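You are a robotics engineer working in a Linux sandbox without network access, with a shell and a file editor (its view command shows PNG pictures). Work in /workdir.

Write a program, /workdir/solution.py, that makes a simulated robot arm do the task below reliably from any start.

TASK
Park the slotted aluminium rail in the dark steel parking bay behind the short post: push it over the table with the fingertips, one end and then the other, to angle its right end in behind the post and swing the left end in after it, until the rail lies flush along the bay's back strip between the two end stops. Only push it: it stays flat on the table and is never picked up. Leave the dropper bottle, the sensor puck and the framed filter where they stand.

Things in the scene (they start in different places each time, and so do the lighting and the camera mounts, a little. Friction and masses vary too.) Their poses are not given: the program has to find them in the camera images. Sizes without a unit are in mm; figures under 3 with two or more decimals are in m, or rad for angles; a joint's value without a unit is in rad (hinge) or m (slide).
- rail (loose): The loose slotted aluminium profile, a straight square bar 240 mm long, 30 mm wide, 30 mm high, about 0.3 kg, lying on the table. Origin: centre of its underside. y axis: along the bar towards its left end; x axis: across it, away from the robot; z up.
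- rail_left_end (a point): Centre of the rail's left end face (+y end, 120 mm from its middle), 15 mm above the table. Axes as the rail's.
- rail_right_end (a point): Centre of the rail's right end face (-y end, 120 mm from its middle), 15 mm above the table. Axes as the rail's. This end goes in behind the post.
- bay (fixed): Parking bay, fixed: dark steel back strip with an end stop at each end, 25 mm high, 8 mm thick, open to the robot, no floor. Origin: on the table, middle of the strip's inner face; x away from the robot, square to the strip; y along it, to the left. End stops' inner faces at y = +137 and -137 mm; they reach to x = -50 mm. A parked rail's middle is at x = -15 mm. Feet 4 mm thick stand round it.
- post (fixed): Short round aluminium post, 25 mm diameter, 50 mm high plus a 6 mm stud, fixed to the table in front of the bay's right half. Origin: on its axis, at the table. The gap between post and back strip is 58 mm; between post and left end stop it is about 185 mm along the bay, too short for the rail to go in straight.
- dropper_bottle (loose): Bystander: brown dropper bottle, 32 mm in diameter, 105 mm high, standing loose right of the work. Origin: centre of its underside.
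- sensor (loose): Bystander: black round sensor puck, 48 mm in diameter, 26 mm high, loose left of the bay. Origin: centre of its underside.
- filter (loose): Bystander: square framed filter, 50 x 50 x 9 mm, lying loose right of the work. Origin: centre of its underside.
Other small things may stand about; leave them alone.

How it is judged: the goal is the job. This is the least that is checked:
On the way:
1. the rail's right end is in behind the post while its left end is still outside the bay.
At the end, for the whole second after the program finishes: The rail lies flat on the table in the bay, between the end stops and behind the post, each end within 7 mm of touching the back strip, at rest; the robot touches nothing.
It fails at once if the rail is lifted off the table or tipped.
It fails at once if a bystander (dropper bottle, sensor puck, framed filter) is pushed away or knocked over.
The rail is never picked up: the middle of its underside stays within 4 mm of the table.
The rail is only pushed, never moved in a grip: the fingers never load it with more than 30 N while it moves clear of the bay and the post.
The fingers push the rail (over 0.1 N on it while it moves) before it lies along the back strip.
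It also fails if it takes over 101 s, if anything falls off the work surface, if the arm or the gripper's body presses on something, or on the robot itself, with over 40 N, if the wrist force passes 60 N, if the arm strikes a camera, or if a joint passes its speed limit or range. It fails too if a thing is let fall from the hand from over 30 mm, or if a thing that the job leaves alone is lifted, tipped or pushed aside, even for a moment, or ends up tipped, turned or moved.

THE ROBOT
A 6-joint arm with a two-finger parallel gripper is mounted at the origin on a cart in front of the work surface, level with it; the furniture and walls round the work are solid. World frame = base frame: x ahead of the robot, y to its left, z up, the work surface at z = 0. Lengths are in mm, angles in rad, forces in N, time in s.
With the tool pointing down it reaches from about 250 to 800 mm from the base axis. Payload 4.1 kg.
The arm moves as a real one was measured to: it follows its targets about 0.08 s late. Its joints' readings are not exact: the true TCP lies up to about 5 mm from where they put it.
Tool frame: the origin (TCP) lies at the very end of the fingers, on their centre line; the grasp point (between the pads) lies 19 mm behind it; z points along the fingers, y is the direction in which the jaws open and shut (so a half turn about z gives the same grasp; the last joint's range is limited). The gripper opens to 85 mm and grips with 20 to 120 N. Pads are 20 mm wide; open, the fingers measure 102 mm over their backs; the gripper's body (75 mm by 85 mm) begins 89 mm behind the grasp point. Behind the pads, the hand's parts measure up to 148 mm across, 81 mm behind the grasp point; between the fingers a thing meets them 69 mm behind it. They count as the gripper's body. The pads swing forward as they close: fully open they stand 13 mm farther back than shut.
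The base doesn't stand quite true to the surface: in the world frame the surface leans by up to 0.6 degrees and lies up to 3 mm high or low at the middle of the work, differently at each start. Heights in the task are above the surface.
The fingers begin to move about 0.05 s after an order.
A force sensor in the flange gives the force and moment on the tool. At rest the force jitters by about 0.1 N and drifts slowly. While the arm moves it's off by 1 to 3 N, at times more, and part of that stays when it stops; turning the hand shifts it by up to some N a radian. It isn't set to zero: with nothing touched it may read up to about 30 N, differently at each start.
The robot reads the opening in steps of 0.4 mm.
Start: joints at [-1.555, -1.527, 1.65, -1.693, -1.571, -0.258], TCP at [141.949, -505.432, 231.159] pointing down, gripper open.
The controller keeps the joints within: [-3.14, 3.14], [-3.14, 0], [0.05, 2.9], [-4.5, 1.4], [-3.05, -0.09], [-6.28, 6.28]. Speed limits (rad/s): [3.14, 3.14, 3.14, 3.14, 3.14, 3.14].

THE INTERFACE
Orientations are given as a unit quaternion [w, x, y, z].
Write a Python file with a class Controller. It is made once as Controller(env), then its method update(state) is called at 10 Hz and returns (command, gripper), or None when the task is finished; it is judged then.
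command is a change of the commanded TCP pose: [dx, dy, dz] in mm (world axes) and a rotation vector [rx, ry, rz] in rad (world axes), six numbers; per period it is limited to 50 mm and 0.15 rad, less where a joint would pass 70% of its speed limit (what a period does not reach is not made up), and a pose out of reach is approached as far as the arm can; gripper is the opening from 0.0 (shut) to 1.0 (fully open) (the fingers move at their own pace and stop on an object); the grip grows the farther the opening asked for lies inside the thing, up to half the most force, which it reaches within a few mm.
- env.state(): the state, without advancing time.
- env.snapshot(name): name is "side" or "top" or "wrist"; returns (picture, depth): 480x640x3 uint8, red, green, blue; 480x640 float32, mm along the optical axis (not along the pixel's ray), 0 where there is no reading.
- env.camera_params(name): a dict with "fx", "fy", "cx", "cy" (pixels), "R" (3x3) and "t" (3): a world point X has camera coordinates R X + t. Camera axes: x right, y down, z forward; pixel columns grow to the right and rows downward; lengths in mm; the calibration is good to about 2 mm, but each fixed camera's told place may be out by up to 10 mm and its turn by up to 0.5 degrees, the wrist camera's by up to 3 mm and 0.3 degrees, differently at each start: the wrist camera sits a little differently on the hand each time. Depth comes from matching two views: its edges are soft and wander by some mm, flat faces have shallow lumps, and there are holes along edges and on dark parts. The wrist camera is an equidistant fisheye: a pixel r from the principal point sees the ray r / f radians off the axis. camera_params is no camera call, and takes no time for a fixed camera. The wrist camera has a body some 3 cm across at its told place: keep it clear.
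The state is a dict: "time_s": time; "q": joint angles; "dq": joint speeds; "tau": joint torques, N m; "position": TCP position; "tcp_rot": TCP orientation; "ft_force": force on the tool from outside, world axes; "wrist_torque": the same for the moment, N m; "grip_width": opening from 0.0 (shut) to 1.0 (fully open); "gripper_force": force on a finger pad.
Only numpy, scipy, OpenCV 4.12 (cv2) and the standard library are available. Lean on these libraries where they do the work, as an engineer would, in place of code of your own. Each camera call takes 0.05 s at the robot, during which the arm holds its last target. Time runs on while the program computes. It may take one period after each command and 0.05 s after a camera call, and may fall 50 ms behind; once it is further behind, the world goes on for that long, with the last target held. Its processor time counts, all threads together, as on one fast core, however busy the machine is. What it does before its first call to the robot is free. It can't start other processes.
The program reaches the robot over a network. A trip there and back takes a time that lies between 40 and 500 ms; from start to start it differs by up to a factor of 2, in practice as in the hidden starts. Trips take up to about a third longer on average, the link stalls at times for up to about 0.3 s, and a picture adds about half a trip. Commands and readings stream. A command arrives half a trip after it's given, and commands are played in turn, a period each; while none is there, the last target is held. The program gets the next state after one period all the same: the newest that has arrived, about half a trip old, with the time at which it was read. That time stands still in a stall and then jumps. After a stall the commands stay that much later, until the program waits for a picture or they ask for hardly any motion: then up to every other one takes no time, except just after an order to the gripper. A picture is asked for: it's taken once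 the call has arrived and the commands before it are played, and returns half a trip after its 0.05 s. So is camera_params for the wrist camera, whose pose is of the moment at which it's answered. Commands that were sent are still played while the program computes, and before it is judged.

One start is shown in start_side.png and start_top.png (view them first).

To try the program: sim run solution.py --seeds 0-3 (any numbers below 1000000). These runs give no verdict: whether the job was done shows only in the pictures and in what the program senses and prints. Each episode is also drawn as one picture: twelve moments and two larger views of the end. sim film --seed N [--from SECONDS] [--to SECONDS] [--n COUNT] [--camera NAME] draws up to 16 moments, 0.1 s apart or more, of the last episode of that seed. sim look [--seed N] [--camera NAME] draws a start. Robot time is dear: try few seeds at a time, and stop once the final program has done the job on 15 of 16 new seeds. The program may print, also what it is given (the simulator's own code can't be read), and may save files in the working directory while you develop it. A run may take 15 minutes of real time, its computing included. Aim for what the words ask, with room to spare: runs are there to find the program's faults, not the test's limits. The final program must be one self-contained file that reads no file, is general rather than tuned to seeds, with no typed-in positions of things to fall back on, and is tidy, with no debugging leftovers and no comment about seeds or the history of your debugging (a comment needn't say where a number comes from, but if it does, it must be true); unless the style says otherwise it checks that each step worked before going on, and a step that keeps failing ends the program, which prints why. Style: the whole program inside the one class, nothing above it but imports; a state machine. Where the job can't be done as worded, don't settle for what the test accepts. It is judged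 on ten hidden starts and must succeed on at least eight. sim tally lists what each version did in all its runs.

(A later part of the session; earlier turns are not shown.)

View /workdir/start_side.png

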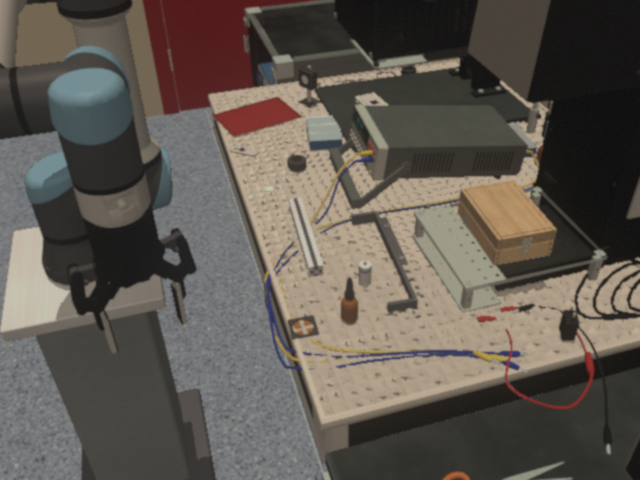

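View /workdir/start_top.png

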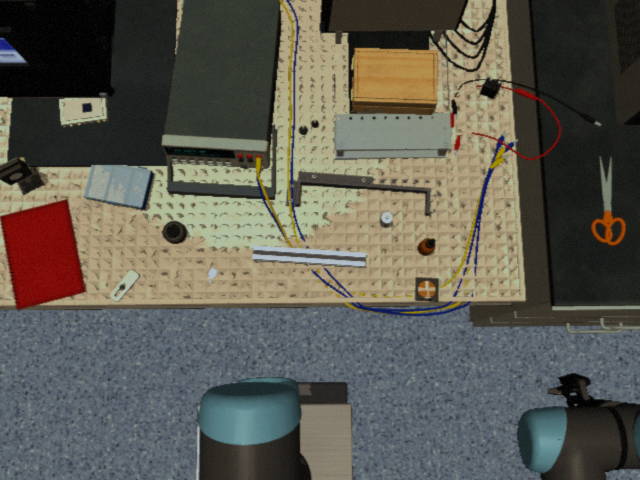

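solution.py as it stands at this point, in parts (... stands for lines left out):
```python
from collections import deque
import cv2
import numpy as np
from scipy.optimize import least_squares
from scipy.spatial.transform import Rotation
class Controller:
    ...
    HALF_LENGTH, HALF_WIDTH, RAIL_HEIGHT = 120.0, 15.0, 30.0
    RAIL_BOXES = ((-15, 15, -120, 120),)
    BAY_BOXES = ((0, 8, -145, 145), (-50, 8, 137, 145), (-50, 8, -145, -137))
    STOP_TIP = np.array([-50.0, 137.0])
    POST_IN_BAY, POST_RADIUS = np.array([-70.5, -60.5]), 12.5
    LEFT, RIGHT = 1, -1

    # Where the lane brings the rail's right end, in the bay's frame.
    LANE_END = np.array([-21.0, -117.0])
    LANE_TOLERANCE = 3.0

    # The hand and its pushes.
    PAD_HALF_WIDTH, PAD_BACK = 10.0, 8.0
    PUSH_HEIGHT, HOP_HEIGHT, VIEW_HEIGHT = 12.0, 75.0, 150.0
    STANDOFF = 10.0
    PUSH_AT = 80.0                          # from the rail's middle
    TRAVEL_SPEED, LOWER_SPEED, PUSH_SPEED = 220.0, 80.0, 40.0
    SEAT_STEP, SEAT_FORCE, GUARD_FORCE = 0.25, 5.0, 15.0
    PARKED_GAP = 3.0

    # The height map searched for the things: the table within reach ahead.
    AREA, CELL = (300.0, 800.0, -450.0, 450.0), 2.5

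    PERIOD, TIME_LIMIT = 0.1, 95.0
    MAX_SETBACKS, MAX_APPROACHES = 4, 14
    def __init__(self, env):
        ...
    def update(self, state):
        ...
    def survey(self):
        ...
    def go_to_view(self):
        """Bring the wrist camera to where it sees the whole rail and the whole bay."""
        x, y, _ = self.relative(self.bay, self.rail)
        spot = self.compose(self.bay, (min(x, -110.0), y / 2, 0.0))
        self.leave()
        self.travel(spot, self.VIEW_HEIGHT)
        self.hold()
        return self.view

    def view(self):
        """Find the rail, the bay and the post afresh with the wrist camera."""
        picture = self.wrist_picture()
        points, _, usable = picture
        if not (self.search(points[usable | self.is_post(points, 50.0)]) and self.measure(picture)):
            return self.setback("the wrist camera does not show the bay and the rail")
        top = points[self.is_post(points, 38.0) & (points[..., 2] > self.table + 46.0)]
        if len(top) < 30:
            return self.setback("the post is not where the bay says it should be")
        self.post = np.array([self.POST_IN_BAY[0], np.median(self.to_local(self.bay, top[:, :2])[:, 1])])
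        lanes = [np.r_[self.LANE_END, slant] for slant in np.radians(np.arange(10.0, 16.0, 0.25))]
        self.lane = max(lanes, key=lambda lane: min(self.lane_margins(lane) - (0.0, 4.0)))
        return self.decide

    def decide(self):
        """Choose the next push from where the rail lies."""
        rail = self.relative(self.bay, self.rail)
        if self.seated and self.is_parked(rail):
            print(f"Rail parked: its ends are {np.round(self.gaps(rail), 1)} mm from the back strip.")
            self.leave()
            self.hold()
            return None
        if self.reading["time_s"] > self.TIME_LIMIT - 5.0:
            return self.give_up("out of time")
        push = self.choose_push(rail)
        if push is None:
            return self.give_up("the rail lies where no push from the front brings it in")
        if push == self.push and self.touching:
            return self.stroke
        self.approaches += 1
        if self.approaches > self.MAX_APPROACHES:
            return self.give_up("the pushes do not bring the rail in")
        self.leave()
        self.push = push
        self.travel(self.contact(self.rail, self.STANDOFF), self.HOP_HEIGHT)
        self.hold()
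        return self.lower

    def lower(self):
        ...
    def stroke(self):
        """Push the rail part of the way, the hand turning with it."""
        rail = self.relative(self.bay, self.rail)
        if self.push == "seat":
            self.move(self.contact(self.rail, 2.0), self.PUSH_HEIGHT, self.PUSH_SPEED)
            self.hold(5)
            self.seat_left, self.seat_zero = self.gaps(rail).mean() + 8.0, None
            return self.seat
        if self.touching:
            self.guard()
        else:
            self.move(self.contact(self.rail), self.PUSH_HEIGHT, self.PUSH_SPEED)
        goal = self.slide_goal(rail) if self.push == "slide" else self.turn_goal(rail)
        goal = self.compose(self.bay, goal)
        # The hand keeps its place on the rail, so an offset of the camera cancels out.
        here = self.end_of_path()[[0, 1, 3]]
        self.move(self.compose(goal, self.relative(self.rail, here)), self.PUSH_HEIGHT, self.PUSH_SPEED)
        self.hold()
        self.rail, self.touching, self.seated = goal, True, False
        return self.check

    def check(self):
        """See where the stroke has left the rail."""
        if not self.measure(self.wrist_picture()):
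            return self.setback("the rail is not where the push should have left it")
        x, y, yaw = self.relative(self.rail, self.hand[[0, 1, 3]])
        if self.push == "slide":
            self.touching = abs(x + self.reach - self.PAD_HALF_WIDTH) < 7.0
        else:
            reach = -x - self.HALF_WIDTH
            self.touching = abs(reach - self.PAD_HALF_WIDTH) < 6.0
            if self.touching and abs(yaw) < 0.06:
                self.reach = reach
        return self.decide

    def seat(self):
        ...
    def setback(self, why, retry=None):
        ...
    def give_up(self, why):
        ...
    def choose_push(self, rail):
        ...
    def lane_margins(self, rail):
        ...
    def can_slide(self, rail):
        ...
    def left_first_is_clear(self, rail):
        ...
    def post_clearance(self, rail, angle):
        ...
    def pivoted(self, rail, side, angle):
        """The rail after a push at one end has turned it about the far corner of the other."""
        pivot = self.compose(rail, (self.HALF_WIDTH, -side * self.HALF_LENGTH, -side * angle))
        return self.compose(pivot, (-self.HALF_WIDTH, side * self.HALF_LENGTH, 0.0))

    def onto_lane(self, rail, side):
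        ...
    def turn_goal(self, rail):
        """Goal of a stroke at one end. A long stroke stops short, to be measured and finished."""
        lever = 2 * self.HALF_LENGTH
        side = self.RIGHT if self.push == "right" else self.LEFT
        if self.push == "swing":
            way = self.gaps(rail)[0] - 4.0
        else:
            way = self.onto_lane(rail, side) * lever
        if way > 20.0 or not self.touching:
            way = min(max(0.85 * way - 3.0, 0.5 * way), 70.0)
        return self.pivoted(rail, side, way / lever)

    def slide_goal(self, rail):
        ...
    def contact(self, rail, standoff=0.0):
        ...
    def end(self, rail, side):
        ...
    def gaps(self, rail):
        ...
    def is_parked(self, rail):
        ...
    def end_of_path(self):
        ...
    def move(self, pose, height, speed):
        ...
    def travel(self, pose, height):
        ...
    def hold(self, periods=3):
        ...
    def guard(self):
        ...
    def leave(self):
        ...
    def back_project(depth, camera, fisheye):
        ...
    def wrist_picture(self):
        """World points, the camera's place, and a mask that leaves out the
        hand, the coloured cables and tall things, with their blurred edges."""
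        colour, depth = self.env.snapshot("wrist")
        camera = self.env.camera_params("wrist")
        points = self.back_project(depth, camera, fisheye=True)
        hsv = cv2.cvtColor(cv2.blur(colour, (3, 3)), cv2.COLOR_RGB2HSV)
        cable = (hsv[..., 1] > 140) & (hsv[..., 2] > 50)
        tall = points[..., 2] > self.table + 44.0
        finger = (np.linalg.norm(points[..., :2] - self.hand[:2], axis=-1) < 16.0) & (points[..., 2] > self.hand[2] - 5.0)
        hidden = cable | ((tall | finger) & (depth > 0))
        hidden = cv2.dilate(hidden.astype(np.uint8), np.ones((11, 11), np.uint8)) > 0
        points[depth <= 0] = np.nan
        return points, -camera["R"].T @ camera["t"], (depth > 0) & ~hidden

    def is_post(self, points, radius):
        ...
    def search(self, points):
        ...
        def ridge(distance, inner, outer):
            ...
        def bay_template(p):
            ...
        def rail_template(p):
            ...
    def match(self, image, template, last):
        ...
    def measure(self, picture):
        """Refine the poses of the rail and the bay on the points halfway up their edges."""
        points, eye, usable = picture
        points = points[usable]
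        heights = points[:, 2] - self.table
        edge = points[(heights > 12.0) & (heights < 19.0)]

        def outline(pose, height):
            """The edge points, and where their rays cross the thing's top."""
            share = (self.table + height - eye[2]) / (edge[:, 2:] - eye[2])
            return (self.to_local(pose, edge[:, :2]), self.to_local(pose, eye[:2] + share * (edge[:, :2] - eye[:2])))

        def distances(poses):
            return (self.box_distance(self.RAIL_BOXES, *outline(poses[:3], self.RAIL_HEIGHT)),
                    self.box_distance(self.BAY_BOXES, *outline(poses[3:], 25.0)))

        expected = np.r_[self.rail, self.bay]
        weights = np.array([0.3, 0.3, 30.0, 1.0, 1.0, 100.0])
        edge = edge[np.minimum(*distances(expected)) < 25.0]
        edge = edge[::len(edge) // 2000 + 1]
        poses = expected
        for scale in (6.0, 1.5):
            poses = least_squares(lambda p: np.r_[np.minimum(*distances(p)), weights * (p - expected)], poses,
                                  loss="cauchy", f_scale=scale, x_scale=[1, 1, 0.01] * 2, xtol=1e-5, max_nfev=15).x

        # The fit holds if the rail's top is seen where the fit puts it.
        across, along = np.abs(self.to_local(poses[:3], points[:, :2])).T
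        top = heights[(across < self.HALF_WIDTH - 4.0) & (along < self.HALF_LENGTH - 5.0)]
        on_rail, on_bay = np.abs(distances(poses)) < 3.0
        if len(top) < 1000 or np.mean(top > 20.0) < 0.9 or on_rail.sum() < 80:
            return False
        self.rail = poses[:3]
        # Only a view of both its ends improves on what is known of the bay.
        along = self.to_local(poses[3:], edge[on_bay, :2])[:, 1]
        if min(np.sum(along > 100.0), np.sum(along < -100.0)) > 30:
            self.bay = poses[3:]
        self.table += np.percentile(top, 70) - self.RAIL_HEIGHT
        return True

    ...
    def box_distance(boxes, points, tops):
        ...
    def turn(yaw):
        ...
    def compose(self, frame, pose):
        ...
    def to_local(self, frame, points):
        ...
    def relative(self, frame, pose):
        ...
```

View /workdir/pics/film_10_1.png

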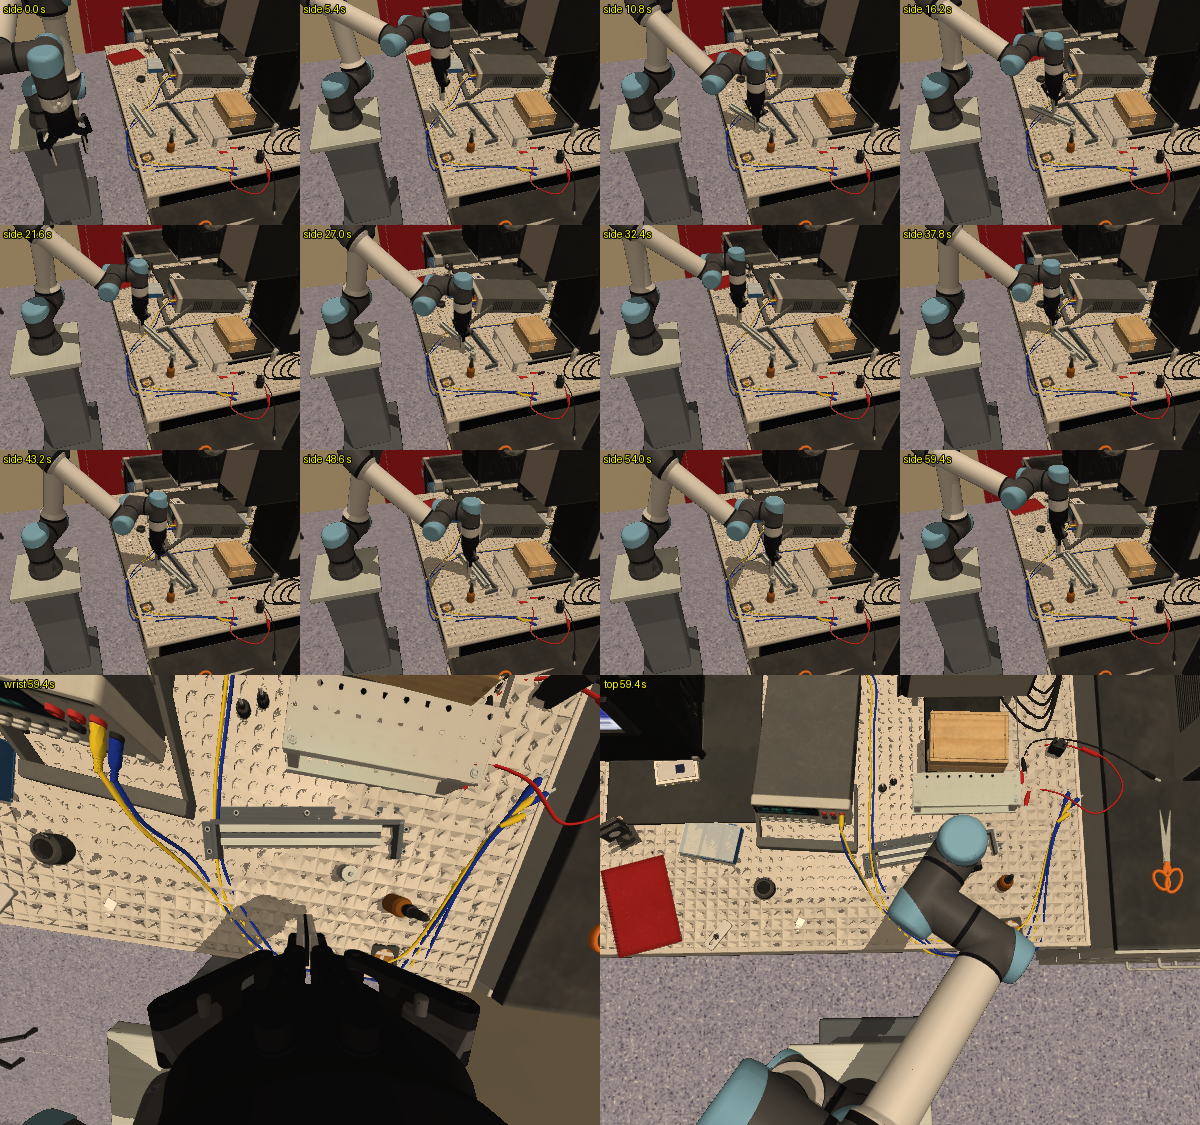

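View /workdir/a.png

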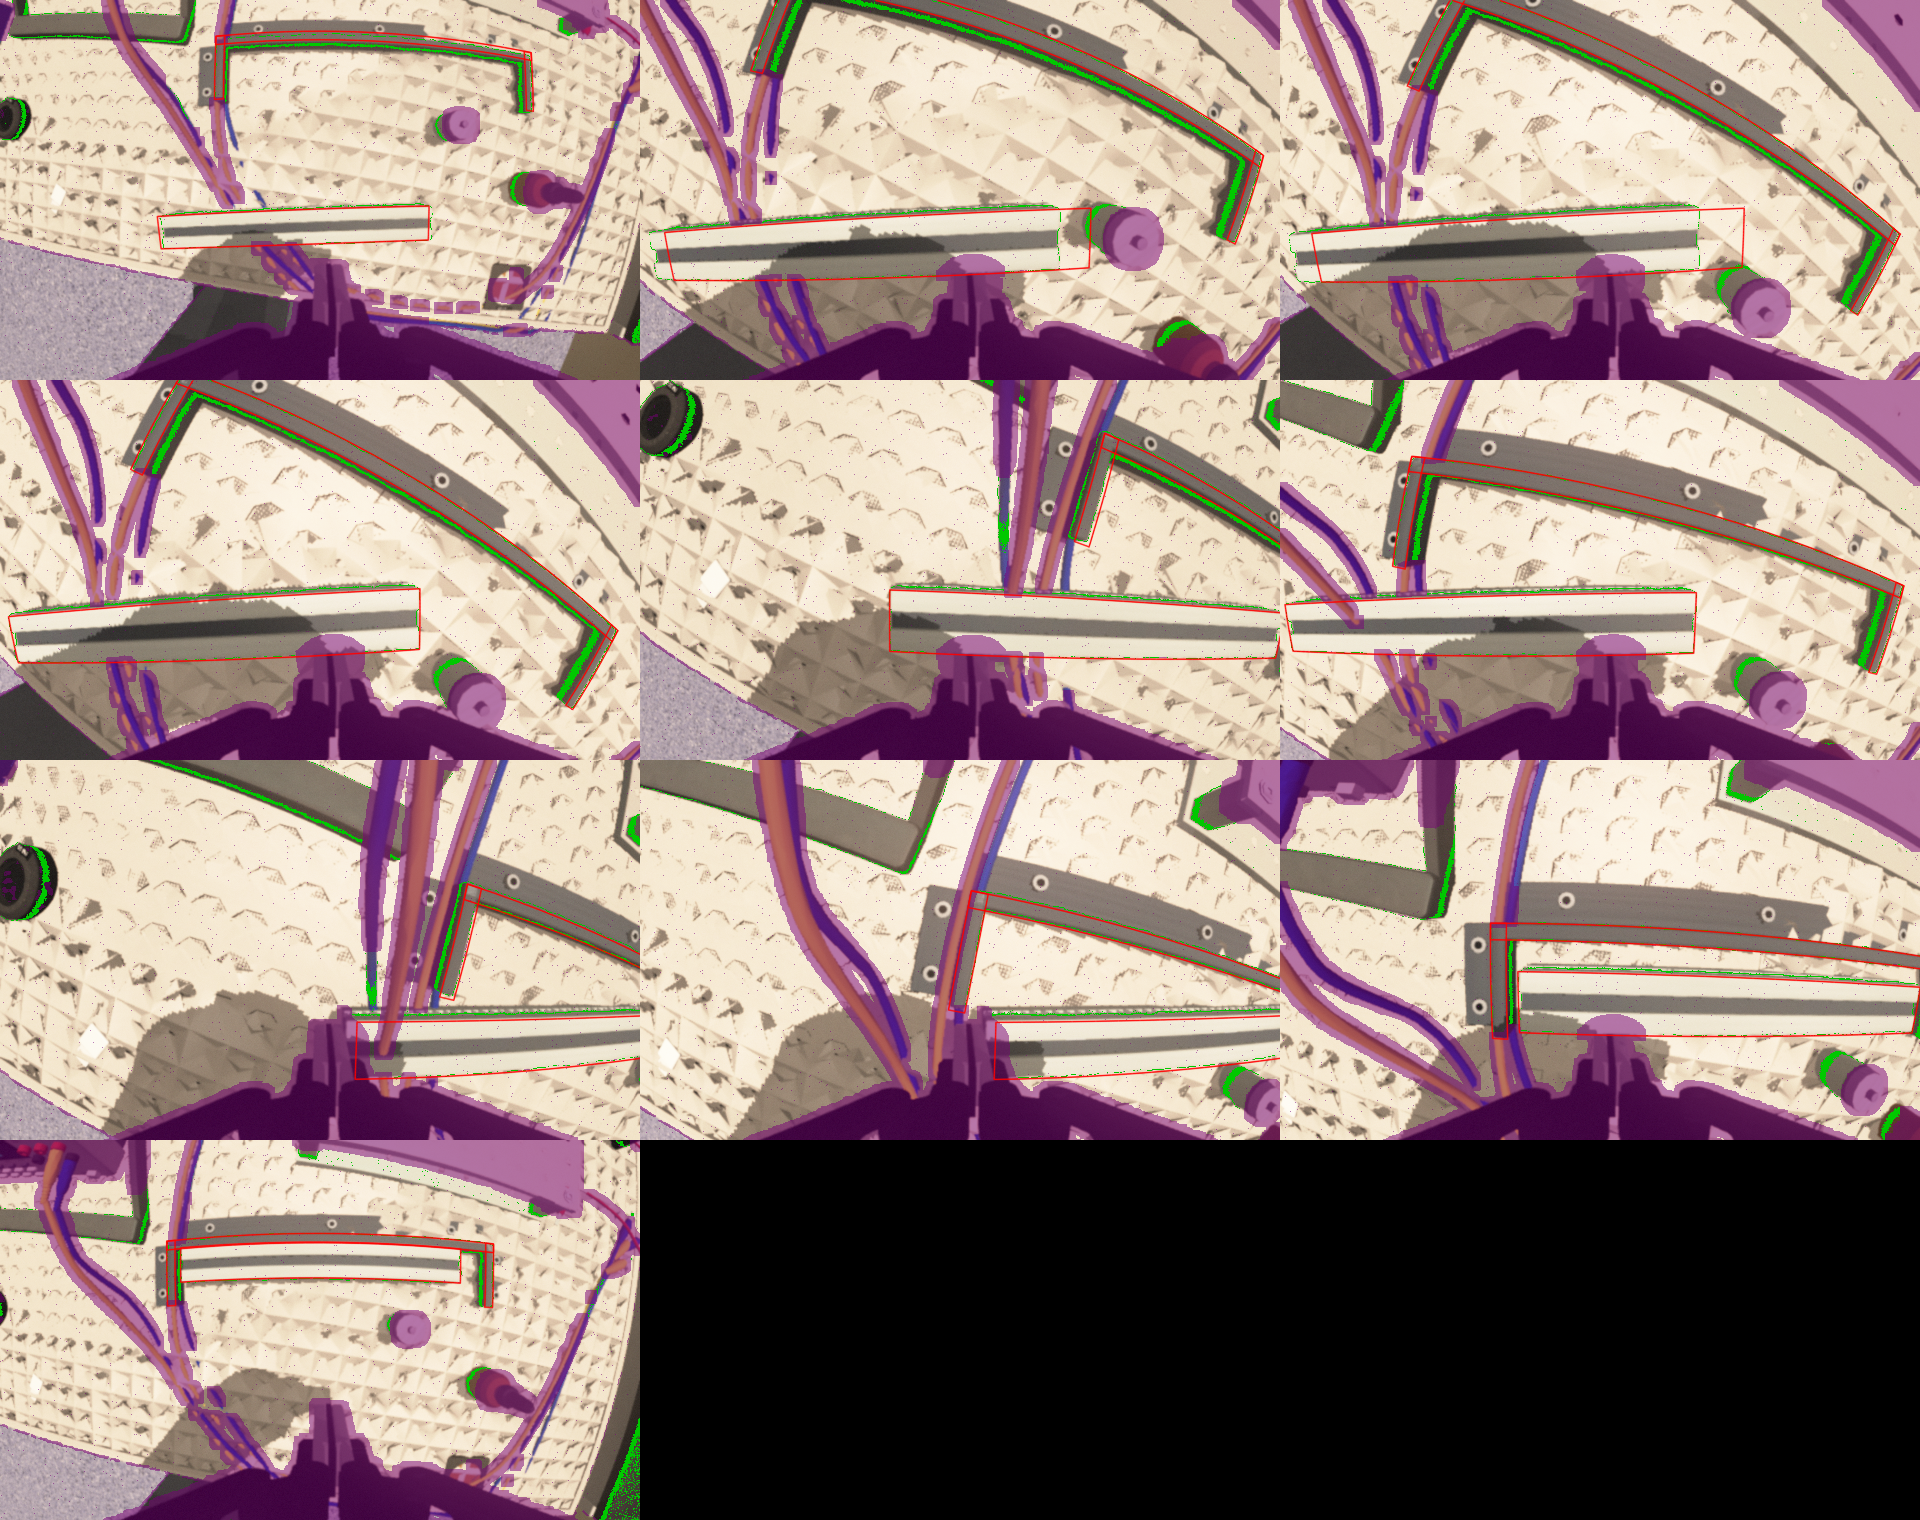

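```bash
cd /workdir; python3 - <<'E'
s=open('solution.py').read()
def rep(a,b):
    global s
    assert s.count(a)==1,a
    s=s.replace(a,b)
rep("[-21.0, -117.0]","[-21.0, -120.0]")
rep("    PUSH_AT = 80.0                          # from the rail's middle\n","""    PUSH_AT = 68.0                          # from the rail's middle
    PIVOT = (10.0, 110.0)                   # what a push at the right end turns the rail about
""")
rep('''turned it about the far corner of the other."""
        pivot = self.compose(rail, (self.HALF_WIDTH, -side * self.HALF_LENGTH, -side * angle))
        return self.compose(pivot, (-self.HALF_WIDTH, side * self.HALF_LENGTH, 0.0))
''','''turned it by the angle about the other."""
        x, y = self.PIVOT
        return self.compose(self.compose(rail, (x, -side * y, -side * angle)), (-x, side * y, 0.0))
''')
rep("lever = 2 * self.HALF_LENGTH","lever = self.HALF_LENGTH + self.PIVOT[1]")
rep("0.25, 5.0, 15.0","0.2, 4.0, 15.0")
rep("PARKED_GAP = 3.0","PARKED_GAP = 3.5")
rep('''        self.hold()
        return self.lower

    def lower(self):
        """Set the fingertips down beside the rail."""
        self.guard()
''','''        self.hold()
        return self.lower

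    def lower(self):
        """Look once more from above, then set the fingertips down beside the rail."""
        if not self.measure(self.wrist_picture()):
            return self.setback("the rail is not where it was last seen")
        if self.choose_push(self.relative(self.bay, self.rail)) != self.push:
            return self.decide
        self.guard()
''')
rep('''        if self.push == "seat":
            self.move(self.contact(self.rail, 2.0), self.PUSH_HEIGHT, self.PUSH_SPEED)
            self.hold(5)
            self.seat_left, self.seat_zero = self.gaps(rail).mean() + 8.0, None
            return self.seat
''','''        if self.push == "seat":
            short = self.CREEP - self.gaps(rail).mean()
            self.move(self.contact(self.rail, short), self.PUSH_HEIGHT, self.PUSH_SPEED / 2)
            self.hold(6)
            self.seat_left, self.seat_zero = 2.5 * self.CREEP, None
            return self.seat
''')
rep("    PARKED_GAP =","    CREEP = 4.0                             # the last of the way to the strip, felt by force\n    PARKED_GAP =")
rep('''            self.touching = abs(x + self.reach - self.PAD_HALF_WIDTH) < 7.0
''','''            self.touching = abs(x + self.reach - self.PAD_HALF_WIDTH) < 7.0
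            if self.touching:
                # The fingers hide the end they push on, but it is where they are.
                self.rail = self.compose(self.rail, (0.0, y - self.HALF_LENGTH - self.PAD_BACK, 0.0))
''')
rep('''        self.post = np.array([self.POST_IN_BAY[0], np.median(self.to_local(self.bay, top[:, :2])[:, 1])])
''','''        self.post = np.array([self.POST_IN_BAY[0], np.median(self.to_local(self.bay, top[:, :2])[:, 1])])
        if not self.measure(picture):
            return self.setback("the rail's outline is not clear")
''')
rep('''        if not (self.search(points[usable | self.is_post(points, 50.0)]) and self.measure(picture)):''','''        if not self.search(points[usable | self.is_post(points, 50.0)]):''')
rep("(hsv[..., 1] > 140) & (hsv[..., 2] > 50)","(hsv[..., 1] > 125) & (hsv[..., 2] > 35)")
rep('''        edge = points[(heights > 12.0) & (heights < 19.0)]
''','''        edge = points[(heights > 12.0) & (heights < 19.0)]
        edge = edge[np.linalg.norm(self.to_local(self.bay, edge[:, :2]) - self.post, axis=1) > self.POST_RADIUS + 6.0]
        # One point per cell, so that faces seen broadside do not outweigh the others.
        edge = edge[np.unique(np.floor(edge[:, 0] / 1.5) * 1e4 + np.floor(edge[:, 1] / 1.5), return_index=True)[1]]
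''')
rep("        edge = edge[::len(edge) // 2000 + 1]\n","")
rep("on_rail.sum() < 80","on_rail.sum() < 50")
rep("np.sum(along < -100.0)) > 30","np.sum(along < -100.0)) > 25")
open('solution.py','w').write(s)
E
cat > t5.py <<'E'
import numpy as np,pickle,sys
from solution import Controller
np.set_printoptions(precision=1,suppress=True)
class Env:
    def snapshot(s,n): return s.snap
    def camera_params(s,n): return s.c
e=Env()
for f in sys.argv[1:]:
    L=pickle.load(open(f,'rb'));C=Controller(e)
    for i in range(1,len(L)):
        e.snap,e.c,d=L[i];C.__dict__.update(d)
        r=C.view().__name__ if i in(1,len(L)-1) else C.measure(C.wrist_picture())
        k=[1,1,57.3];print(i,r,C.relative(C.bay,C.rail)*k,C.relative(d['rail'],C.rail)*k,C.relative(d['bay'],C.bay)*k,C.relative(C.rail,C.hand[[0,1,3]])*k,C.post)
E
python3 t5.py d/r*.pkl; sed -i "s/for k in('rail','bay'/for k in('post','rail','bay'/" mkdev.sh; sh mkdev.sh; sim run dev.py --seeds 2-5
```

```text
1 decide [-157.8  138.3  -11.6] [-6.3 -0.4  0.5] [-3.7  0.1  2.1] [ 17.1 -64.6   9.5] [-70.5 -52. ]
2 True [-145.6  138.7  -18.1] [-2.6  4.2 -0.4] [0. 0. 0.] [-22.9  75.7   0.4] [-70.5 -52. ]
3 True [-142.6  136.   -20.2] [-0.2 -1.7 -0.2] [0. 0. 0.] [-22.8  77.7   0.5] [-70.5 -52. ]
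4 True [-112.6  119.9    0.1] [-3.2 -5.2  2.7] [-1.7 -0.3 -0.9] [-23.  -73.8  -2.7] [-70.5 -52. ]
5 True [-88.2 120.8  14. ] [-1.5  0.7  1.4] [ 0.3 -1.1 -0. ] [-23.1 -73.8  -4.1] [-70.5 -52. ]
6 True [-83.  121.8  17.2] [-0.3  0.3  0.4] [ 0.  -0.4 -0. ] [-23.2 -73.8  -4.5] [-70.5 -52. ]
7 True [-77.4 127.4  13.5] [-0.2  3.3 -0.2] [0. 0. 0.] [-22.9  76.6   0.2] [-70.5 -52. ]
8 True [-66.3  88.7  12.6] [-0.2 -0.   0.2] [0. 0. 0.] [  2.8 128.   -0.2] [-70.5 -52. ]
9 True [-56.7  49.8  12.3] [0.4 0.  0.1] [0. 0. 0.] [  2.7 128.   -0.3] [-70.5 -52. ]
10 True [-49.3  15.2  12.4] [0.6 0.  0.2] [0. 0. 0.] [  2.5 128.   -0.3] [-70.5 -52. ]
11 True [-45.8   0.4  12.1] [ 0.2 -0.  -0.1] [0. 0. 0.] [  2.3 128.   -0.1] [-70.5 -52. ]
12 True [-28.    6.3   0.8] [-1.6  0.7 -1.3] [ 0.4 -0.2  0. ] [-23.   78.8   1.3] [-70.5 -52. ]
13 decide [-12.9   9.7   0.6] [12.5  2.8 -0.5] [-2.8 -1.3 -0.4] [-94.3  -5.4  -0.2] [-70.5 -51.4]
1 decide [-163.6   82.8    2.1] [ 4.2 -8.6  2.1] [  9.1 -12.7  -0. ] [ -5.4 -30.6  -2.1] [-70.5 -58.7]
2 True [-127.6   78.4   21.5] [-5.3 -2.3  2.8] [-3.1 -0.1 -0.1] [-23.5 -76.7  -2.8] [-70.5 -58.7]
3 True [-114.9   83.4   29.5] [-0.4 16.1  0.4] [-0.2 -0.5  0. ] [-23.5 -77.   -3.2] [-70.5 -58.7]
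4 True [-112.4   84.6   31.3] [ 0.1 23.3  0.3] [-0.1 -0.1 -0. ] [-23.4 -77.1  -3.2] [-70.5 -58.7]
5 True [-109.5   86.2   33.1] [-0.1  0.5  0.2] [-0.1 -0.1  0.1] [-23.5 -77.   -3.5] [-70.5 -58.7]
6 True [-82.7 102.7  13.9] [-3.4 -0.5 -2.4] [0. 0. 0.] [-23.3  79.6   2.4] [-70.5 -58.7]
7 True [-76.8 105.1   9.9] [-0.8  0.2 -0.6] [0. 0. 0.] [-23.3  79.2   3. ] [-70.5 -58.7]
8 True [-75.  104.1  12.3] [-1.1  0.1  0.7] [ 0.4  0.7 -0. ] [-23.1 -79.8  -0.7] [-70.5 -58.7]
9 True [-72.7 104.3  13.7] [-0.2 -0.   0.3] [-0.1  0.2  0. ] [-23.3 -79.6  -1. ] [-70.5 -58.7]
10 True [-59.5  66.6  12.6] [ 1.7 -0.   0.2] [0. 0. 0.] [  0.6 128.   -0.2] [-70.5 -58.7]
11 True [-48.   25.2  11.5] [0.2 0.6 0.3] [0. 0. 0.] [  0.8 131.   -0.4] [-70.5 -58.7]
12 True [-42.3   1.5  11. ] [0.8 0.4 0.2] [0. 0. 0.] [  0.4 130.7  -0.3] [-70.5 -58.7]
13 True [-27.7  10.2   0.8] [-1.7  5.  -1.3] [ 1.   0.1 -0. ] [-23.1  74.5   1.3] [-70.5 -58.7]
14 decide [-14.    8.4  -0.2] [12.3 -1.1 -0.8] [-1.6  0.5  0.1] [-94.4  -4.    0. ] [-70.5 -58.7]
seed 2: ran (50.61 s, 3.12 s of it while the program computed)
  peaks (forces smoothed over 0.04 s; joint_speed as a share of its limit): {'wrist_N': 11.58, 'joint_speed': 0.21}
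  printed:
    3.8 None True rail [-167.9  116.5   -6.1] dev [2.9 2.4 1.1] dbay [-3.2 -2.4 -0.8] hand [ 13.7 -56.8   6.9] tab -2.5 gap [140.2 165.8] 
      view [1.12, 0.84, 1.33, 0.94] [ 597.7 -268.1   -8.8] [-70.5 -55.4] 12.250902352061196
    6.4 left True rail [-168.5  115.3   -5.9] dev [-0.5 -1.3  0.2] dbay [0. 0. 0.] hand [-34.3  69.4  -0.2] tab -2.0 gap [141.2 166. ] marg [-142.6  100.7] aim 171.0
    9.9 left True rail [-147.4  114.5  -18.3] dev [-3.1  1.2  0. ] dbay [0. 0. 0.] hand [-21.9  66.8  -0. ] tab -2.2 gap [ 95.5 170.8] marg [-153.8   70.4] aim 193.6
    11.2 left True rail [-140.8  111.9  -21.9] dev [ 0.1 -0.8  0. ] dbay [0. 0. 0.] hand [-22.   67.6  -0.1] tab -2.2 gap [ 82.1 171.6] marg [-155.2   59.8] aim 197.7
    13.8 right True rail [-141.3  110.9  -22. ] dev [-0.2 -1.1 -0.1] dbay [0. 0. 0.] hand [-31.7 -66.9   0.1] tab -2.4 gap [ 82.5 172.4] marg [-155.5   59.9] aim 198.1
    17.8 right True rail [-109.2   99.7   -5.5] dev [0.2 0.3 0. ] dbay [1.6 2.7 0.9] hand [-22.2 -68.3  -0. ] tab -2.5 gap [ 82.9 105.7] marg [-80.8  40.4] aim 108.8
    20.0 right True rail [-79.4  99.1  10.2] dev [ 0. -0.  0.] dbay [ 0.3 -0.8  0. ] hand [-22.3 -68.3  -0. ] tab -2.5 gap [85.9 43.3] marg [-8.7 20.6] aim 18.5
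    21.2 right True rail [-72.3  99.9  14. ] dev [ 0.  -0.2  0.1] dbay [ 0.1 -0.1  0. ] hand [-22.4 -68.1  -0.1] tab -2.5 gap [86.7 28.8] marg [ 8.2 15.6] aim -3.2
    24.1 slide True rail [-71.8 100.6  13.7] dev [ 0.7  0.6 -0.2] dbay [0. 0. 0.] hand [  1.3 137.4   0.2] tab -2.0 gap [85.7 28.7] marg [ 8.3 14.8] aim -3.0
    27.8 slide True rail [-60.1  62.3  11.7] dev [-1.1  0.  -0.2] dbay [0. 0. 0.] hand [  3.3 128.    0.2] tab -2.3 gap [69.6 21.1] marg [ 6.5 10. ] aim 1.4
    29.8 slide True rail [-52.7  23.   13.1] dev [1.  0.  0.4] dbay [0. 0. 0.] hand [  3.3 128.   -0.3] tab -2.5 gap [65.3 10.9] marg [ 7.6 13.5] aim -1.5
    31.4 slide True rail [-45.3  -2.5  11.7] dev [-0.5  0.  -0.3] dbay [0. 0. 0.] hand [  3.1 128.    0. ] tab -2.6 gap [55.   6.3] marg [7.9 8.7] aim -0.0
    33.7 swing True rail [-44.9  -2.9  11.6] dev [ 0.7 -0.5 -0.1] dbay [0.4 0.1 0. ] hand [-33.1  68.5   0.1] tab -2.8 gap [54.5  6. ] marg [8.1 8.3] aim -0.2
    37.2 swing True rail [-26.3   1.1   1.6] dev [-0.5  0.1 -0.1] dbay [-0.4 -0.  -0. ] hand [-22.   67.9   0.1] tab -2.8 gap [14.7  7.9] marg [ 18.3 -34.8] aim 1.9
    38.3 swing True rail [-21.2   1.6  -1. ] dev [0.  0.1 0.1] dbay [0.  0.1 0. ] hand [-22.   67.8   0. ] tab -2.8 gap [4.1 8.4] marg [ 20.8 -46.2] aim 2.4
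    40.6 seat True rail [-20.7   0.6  -1.1] dev [ 0.2 -0.7 -0.1] dbay [-0.4  0.3 -0. ] hand [-32.2   0.7   0.1] tab -2.9 gap [3.4 7.9] marg [ 21.3 -46.9] aim 1.9
      seat [0.0, -0.0, 0.2, 0.2, -0.4, -0.2, -0.1, -0.0, 0.2, -0.1, 0.4, -0.3, 0.0, 0.2, 0.1, 0.0, 0.4, 0.3, -0.2, -0.1, 1.8, 3.6, 5.4]
    47.9 seat True rail [-13.4   3.9  -0.1] dev [-0.9  2.7 -1. ] dbay [-0.2 -0.4  0. ] hand [-95.4  -3.1   0.1] tab -2.8 gap [-1.7 -1.5] marg [ 29.5 -51.7] aim -7.5
      view [1.01, 0.94] [ 598.5 -266.7   -7.8] [-70.5 -55.7] 12.250902352061196
    Rail parked: its ends are [-1.7 -1.5] mm from the back strip.
    /workdir/d/r26147677.pkl end 49.1833
seed 3: ran (47.13 s, 2.89 s of it while the program computed)
  peaks (forces smoothed over 0.04 s; joint_speed as a share of its limit): {'wrist_N': 11.61, 'joint_speed': 0.17}
  printed:
    3.9 None True rail [-152.4   83.8    2.1] dev [ 3.2 -0.6  0.1] dbay [-4.   1.2 -0. ] hand [ -3.1 -53.5  -2.1] tab -2.1 gap [141.8 133.1] 
      view [1.08, 0.79, 1.26, 0.92] [ 597.2 -275.1    2. ] [-70.5 -58.9] 12.500920767409385
    5.8 right True rail [-154.2   81.9    1.6] dev [-0.9 -1.7 -0.2] dbay [1.4 1.2 0.4] hand [-33.9 -66.4   0.2] tab -2.2 gap [142.5 135.9] marg [-107.3   90.7] aim 127.6
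    9.7 right True rail [-121.7   84.7   19.4] dev [-1.1 -0.3  0.5] dbay [ 0.1 -0.4  0.1] hand [-24.4 -67.5  -0.5] tab -2.1 gap [147.4  67.8] marg [-28.2  70. ] aim 27.1
    11.3 right True rail [-107.7   89.    27.3] dev [-0.2 -0.2  0.1] dbay [ 0.1  0.  -0. ] hand [-24.4 -67.2  -0.5] tab -1.9 gap [149.3  39.4] marg [ 7.2 58.2] aim -18.7
    12.5 right True rail [-103.6   90.9   29.5] dev [0.  0.  0.1] dbay [ 0.  -0.1  0.1] hand [-24.5 -67.2  -0.6] tab -1.9 gap [149.7  31.5] marg [17.5 54.4] aim -32.0
    14.9 left True rail [-103.6   91.2   29.8] dev [1.5 0.4 0.2] dbay [ 0.9  0.7 -0.1] hand [-35.8  67.7  -0.2] tab -1.8 gap [150.1  31. ] marg [18.3 54.2] aim -33.2
    18.8 left True rail [-80.  106.8  14.9] dev [-0.3  2.8 -0.3] dbay [0. 0. 0.] hand [-24.5  65.1   0.3] tab -1.7 gap [96.4 34.5] marg [ 6.1 21.7] aim -1.5
    21.1 slide True rail [-79.1 105.5  14.8] dev [ 0.6 -1.5 -0.2] dbay [0. 0. 0.] hand [ -0.5 139.4   0.2] tab -1.7 gap [95.1 34. ] marg [ 6.1 21.1] aim -1.3
    24.8 slide True rail [-68.2  67.   14. ] dev [-0.8  0.   0.1] dbay [0. 0. 0.] hand [  1.4 128.   -0.1] tab -1.8 gap [82.7 24.6] marg [ 5.2 19.6] aim 0.5
    26.7 slide True rail [-59.   28.1  14.5] dev [0.3 0.  0.1] dbay [0. 0. 0.] hand [  1.5 128.   -0.2] tab -1.8 gap [74.5 14.4] marg [ 5.5 21. ] aim -0.4
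    28.4 slide True rail [-50.3  -3.6  14.1] dev [-0.1  0.  -0.1] dbay [0. 0. 0.] hand [  1.3 128.   -0.1] tab -1.8 gap [65.1  6.5] marg [ 5.5 19.7] aim 0.0
    30.6 swing True rail [-49.3  -3.1  14.2] dev [ 0.2 -0.3  0.1] dbay [-0.8 -0.8  0. ] hand [-34.5  68.3  -0.1] tab -1.5 gap [64.2  5.3] marg [ 6.8 18.7] aim -1.3
    34.0 swing True rail [-27.2   2.9   1.9] dev [-0.4  0.2 -0.3] dbay [ 0.  -0.4  0. ] hand [-24.4  67.6   0.3] tab -1.4 gap [16.3  8.2] marg [ 17.8 -33.2] aim 2.1
    35.1 swing True rail [-21.4   3.9  -1.2] dev [-0.   0.4 -0. ] dbay [ 0.1 -0.  -0. ] hand [-24.4  67.2   0.3] tab -1.4 gap [4.  8.9] marg [ 20.3 -46.3] aim 3.0
    37.3 seat True rail [-21.1   2.7  -1.3] dev [-0.3 -1.  -0.2] dbay [-0.7  0.2 -0. ] hand [-34.1   0.9   0.2] tab -1.2 gap [3.4 8.9] marg [ 20.4 -46.9] aim 3.0
      seat [0.0, -0.3, -0.5, -0.2, 0.1, -0.1, 0.2, -0.3, -0.2, -0.2, -0.7, -0.4, -0.4, -0.4, -0.0, -0.1, -0.2, -0.3, -0.4, -0.2, 0.3, 1.9, 3.9, 5.7]
    44.7 seat True rail [-13.2   0.9   0.3] dev [-0.4 -3.2 -0.6] dbay [-2.  -1.  -0.2] hand [-95.2   0.7  -0.1] tab -1.0 gap [-1.2 -2.3] marg [ 30.1 -51.1] aim -8.3
      view [0.98, 0.97] [ 596.8 -274.8    2.2] [-70.5 -61.4] 12.500920767409385
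    Rail parked: its ends are [-1.2 -2.3] mm from the back strip.
    /workdir/d/r26142479.pkl end 45.7417
seed 4: ran (54.59 s, 3.26 s of it while the program computed)
  peaks (forces smoothed over 0.04 s; joint_speed as a share of its limit): {'wrist_N': 9.25, 'joint_speed': 0.21}
  printed:
    3.9 None True rail [-149.2  102.8    0.8] dev [ 0.8 -8.5  0.7] dbay [-2.4  0.6 -0.2] hand [-10.6 -51.6  -0.7] tab 0.6 gap [136.  132.5] 
      view [1.11, 0.84, 1.25, 0.91] [ 616.4 -235.3   -8.2] [-70.5 -60.6] 12.500920767409385
    6.5 left True rail [-148.4  108.1    1. ] dev [0.9 5.3 0.2] dbay [0. 0. 0.] hand [-35.7  62.8  -0.2] tab 0.3 gap [135.5 131.3] marg [-102.4   83.9] aim 123.3
    9.8 left True rail [-128.1  108.7   -9.4] dev [0.1 0.2 0.1] dbay [0. 0. 0.] hand [-25.   67.8  -0.1] tab -0.1 gap [ 93.7 132.9] marg [-112.    57.4] aim 143.0
    11.0 left True rail [-122.7  108.3  -12.2] dev [ 0.1  0.1 -0.1] dbay [0. 0. 0.] hand [-25.1  67.7  -0. ] tab -0.1 gap [ 82.7 133.4] marg [-114.2   50. ] aim 147.7
    13.6 right True rail [-123.4  108.   -12.9] dev [-1.3 -1.5 -0.1] dbay [0.3 0.5 0.6] hand [-33.8 -66.6   0.1] tab 0.4 gap [ 81.9 135.6] marg [-116.7   50. ] aim 150.7
    17.5 right True rail [-90.8 102.8   5.1] dev [-0.5  0.3  0.4] dbay [-0.4 -0.4 -0.2] hand [-25.1 -68.1  -0.4] tab -0.0 gap [86.4 65.2] marg [-33.2  28.6] aim 49.7
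    19.0 right True rail [-78.1 104.   11.9] dev [-0.1  0.2  0. ] dbay [ 0.2 -0.2 -0. ] hand [-25.  -68.4  -0.4] tab -0.1 gap [88.3 38.6] marg [-0.9 19.4] aim 9.6
    20.1 right True rail [-74.1 104.4  14. ] dev [-0.1 -0.2 -0. ] dbay [ 0. -0.  0.] hand [-25.  -68.2  -0.4] tab -0.2 gap [88.6 30.5] marg [ 9.  16.3] aim -2.8
    22.9 slide True rail [-72.2 105.1  13.9] dev [ 2.   0.3 -0.1] dbay [0. 0. 0.] hand [ -2.3 137.7   0.1] tab -0.3 gap [86.4 28.9] marg [10.5 14.2] aim -4.2
    24.1 left True rail [-72.5 105.   13.9] dev [-0.3 -0.   0.1] dbay [0. 0. 0.] hand [-34.6  68.1  -0.1] tab -0.1 gap [86.9 29. ] marg [10.5 14.5] aim -4.2
    26.7 left True rail [-71.5 106.   13.4] dev [0.1 0.6 0. ] dbay [0. 0. 0.] hand [-25.   67.4  -0. ] tab -0.3 gap [84.7 29.1] marg [10.2 13.1] aim -3.3
    28.9 slide True rail [-71.  105.2  13.3] dev [ 0.3 -0.9 -0.2] dbay [0. 0. 0.] hand [ -0.7 138.9   0.2] tab -0.3 gap [83.9 28.9] marg [10.  12.7] aim -3.0
    32.4 slide True rail [-59.1  66.9  11.4] dev [-0.5 -0.   0. ] dbay [0. 0. 0.] hand [  0.5 128.   -0. ] tab -0.4 gap [68.1 20.6] marg [8.9 7.8] aim 0.4
    34.3 slide True rail [-50.8  27.7  12.1] dev [0.8 0.  0.4] dbay [0. 0. 0.] hand [  0.6 128.   -0.5] tab -0.3 gap [61.2 11. ] marg [10.3  8.6] aim -1.8
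    36.1 slide True rail [-42.6  -1.9  10.5] dev [-0.6  0.  -0.3] dbay [0. 0. 0.] hand [  0.6 128.   -0.2] tab -0.3 gap [49.7  5.9] marg [10.7  3.1] aim -0.4
    38.4 swing True rail [-42.6  -2.5  10.7] dev [ 0.2 -0.4  0.1] dbay [ 0.4  0.2 -0. ] hand [-35.1  68.4  -0.1] tab -0.0 gap [50.1  5.6] marg [10.7  3.6] aim -0.5
    41.7 swing True rail [-25.7   2.1   1.6] dev [-0.   0.2 -0.1] dbay [ 0.1 -1.  -0. ] hand [-25.1  67.7   0.1] tab -0.3 gap [14.1  7.3] marg [ 19.  -35.5] aim 1.3
    42.7 swing True rail [-20.9   2.5  -0.9] dev [ 0.  -0.2  0. ] dbay [ 0.  -0.1 -0. ] hand [-25.1  67.9   0.1] tab -0.4 gap [4.  7.7] marg [ 21.1 -46.2] aim 1.8
    44.9 seat True rail [-20.7   2.   -0.9] dev [-0.5 -0.2  0. ] dbay [-0.7  0.3  0.1] hand [-34.6   0.2  -0. ] tab -0.1 gap [3.8 7.6] marg [ 21.3 -46.4] aim 1.6
      seat [0.0, 0.2, 0.4, 0.6, 0.3, 0.4, -0.2, -0.1, -0.1, 0.1, -0.0, -0.2, -0.0, -0.1, 0.3, 0.0, -0.2, -0.5, -0.1, -0.1, -0.1, 2.3, 4.3]
    52.1 seat True rail [-13.5  -0.2   0.1] dev [-1.5 -5.1  0.8] dbay [-1.5  0.8 -0.1] hand [-95.    0.6   0.1] tab 0.0 gap [-1.4 -1.7] marg [ 29.6 -51.4] aim -7.7
      view [0.99, 0.95] [ 614.9 -235.2   -7.9] [-70.5 -61. ] 12.500920767409385
    Rail parked: its ends are [-1.4 -1.7] mm from the back strip.
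    /workdir/d/r26164292.pkl end 53.2083
seed 5: ran (58.41 s, 3.49 s of it while the program computed)
  peaks (forces smoothed over 0.04 s; joint_speed as a share of its limit): {'wrist_N': 10.84, 'joint_speed': 0.22}
  printed:
    4.0 None True rail [-175.5  137.5   -6.1] dev [ 2.  -2.  -0.8] dbay [0.5 2.2 1.3] hand [  1.2 -63.9   2.8] tab -3.1 gap [147.8 173.5] 
      view [1.11, 0.82, 1.2, 0.94] [ 616.9 -196.6   -2.7] [-70.5 -58.5] 12.500920767409385
    6.7 left True rail [-175.1  140.8   -6. ] dev [0.1 3.3 0.2] dbay [0. 0. 0.] hand [-34.9  64.8  -0.2] tab -2.7 gap [147.7 172.7] marg [-152.3  109.8] aim 180.4
    10.4 left True rail [-151.   137.9  -18.8] dev [ 0.7  0.2 -0.6] dbay [0. 0. 0.] hand [-26.4  67.5   0.6] tab -2.8 gap [ 98.2 175.5] marg [-167.    80.9] aim 206.2
    11.7 left True rail [-146.1  137.4  -21.3] dev [-0.1  0.8 -0. ] dbay [0. 0. 0.] hand [-26.4  66.7   0.6] tab -2.8 gap [ 88.5 175.8] marg [-169.2   74.7] aim 210.2
    14.5 right True rail [-146.6  135.8  -21.4] dev [ 0.2 -1.7 -0. ] dbay [0. 0. 0.] hand [-36.5 -66.3   0. ] tab -2.9 gap [ 88.8 176.3] marg [-169.1   74.5] aim 210.2
    18.6 right True rail [-115.9  122.    -2.2] dev [-0.5  0.5  0.4] dbay [-2.1  1.5 -1.3] hand [-26.4 -68.3  -0.4] tab -3.2 gap [ 96.2 105.5] marg [-79.8  50.2] aim 104.2
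    20.8 right True rail [-88.1 122.5  12.1] dev [-0.   0.6 -0. ] dbay [-0.   0.1  0.1] hand [-26.3 -68.9  -0.4] tab -3.2 gap [98.7 48.2] marg [-6.6 25.3] aim 14.6
    22.1 right True rail [-81.6 123.3  15.6] dev [0.  0.  0.1] dbay [0.1 0.2 0. ] hand [-26.5 -68.9  -0.5] tab -3.2 gap [99.4 34.8] marg [10.8 19.1] aim -7.2
    24.8 left True rail [-80.6 123.6  15.6] dev [1.1 0.  0. ] dbay [0. 0. 0.] hand [-37.5  68.   -0. ] tab -3.0 gap [98.4 33.8] marg [11.9 18. ] aim -8.3
    27.8 left True rail [-77.4 124.5  13.8] dev [-0.1 -0.2 -0. ] dbay [0. 0. 0.] hand [-26.3  68.2   0. ] tab -2.8 gap [91.5 34.1] marg [ 9.6 14.6] aim -3.8
    30.1 slide True rail [-76.9 124.2  13.7] dev [ 0.3 -0.5 -0.1] dbay [0. 0. 0.] hand [ -2.  138.5   0.1] tab -3.0 gap [90.8 33.9] marg [ 9.5 14.2] aim -3.5
    33.9 slide True rail [-65.4  85.8  11.9] dev [-1.1  0.   0.1] dbay [0. 0. 0.] hand [ -0.1 128.   -0.1] tab -3.3 gap [75.6 25.9] marg [ 7.3 10.7] aim 0.9
    35.9 slide True rail [-57.7  46.5  12.8] dev [0.6 0.  0.2] dbay [0. 0. 0.] hand [ -0.4 128.   -0.2] tab -3.5 gap [69.5 16.6] marg [ 8.2 12.4] aim -1.0
    37.9 slide True rail [-48.9  12.3  12.1] dev [-0.3 -0.   0. ] dbay [0. 0. 0.] hand [ -0.  128.   -0.2] tab -3.8 gap [59.3  9.1] marg [ 8.4 10. ] aim -0.4
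    39.4 slide True rail [-45.5  -2.5  11.5] dev [-0.3  0.  -0.3] dbay [0. 0. 0.] hand [ -0.3 128.    0. ] tab -3.9 gap [54.8  6.8] marg [8.2 8.5] aim 0.5
    41.7 swing True rail [-44.5  -3.1  11.5] dev [ 1.1 -0.9 -0. ] dbay [0.3 0.  0. ] hand [-37.5  68.9   0. ] tab -4.0 gap [53.7  5.9] marg [9.  7.5] aim -0.3
    45.2 swing True rail [-26.1   1.9   1.5] dev [-0.3  0.4 -0.2] dbay [-0.2 -0.8 -0. ] hand [-26.3  67.5   0.2] tab -3.9 gap [14.3  7.9] marg [ 18.5 -35.2] aim 1.9
    46.4 swing True rail [-21.1   2.5  -1. ] dev [ 0. -0.  0.] dbay [-0.  -0.1  0. ] hand [-26.3  67.6   0.2] tab -3.9 gap [3.9 8.3] marg [ 20.8 -46.3] aim 2.3
    48.7 seat True rail [-20.9   1.8  -1.2] dev [ 0.1 -0.2 -0.1] dbay [-0.2  0.4  0. ] hand [-36.3   0.2   0.1] tab -4.1 gap [3.5 8.3] marg [ 20.9 -46.8] aim 2.4
      seat [0.0, 0.2, 0.5, 0.3, 0.4, 0.3, 0.3, 0.1, 0.2, 0.2, 0.6, 0.6, 0.7, 0.7, 0.4, 0.7, 0.7, 0.6, 0.5, 2.5, 4.3]
    55.6 seat True rail [-13.7   4.4   0.1] dev [-1.1  1.1 -0.8] dbay [-0.1  0.8 -0.1] hand [-95.2  -3.2  -0. ] tab -4.3 gap [-1.  -1.5] marg [ 29.4 -51. ] aim -7.5
      view [0.95, 0.94] [ 613.7 -195.4   -3.9] [-70.5 -60.8] 12.500920767409385
    Rail parked: its ends are [-1.  -1.5] mm from the back strip.
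    /workdir/d/r26161875.pkl end 56.9667
seed 2 drawn, picture: /workdir/pics/film_14_2.png
seed 3 drawn, picture: /workdir/pics/film_14_3.png
seed 4 drawn, picture: /workdir/pics/film_14_4.png
seed 5 drawn, picture: /workdir/pics/film_14_5.png
4 run
```

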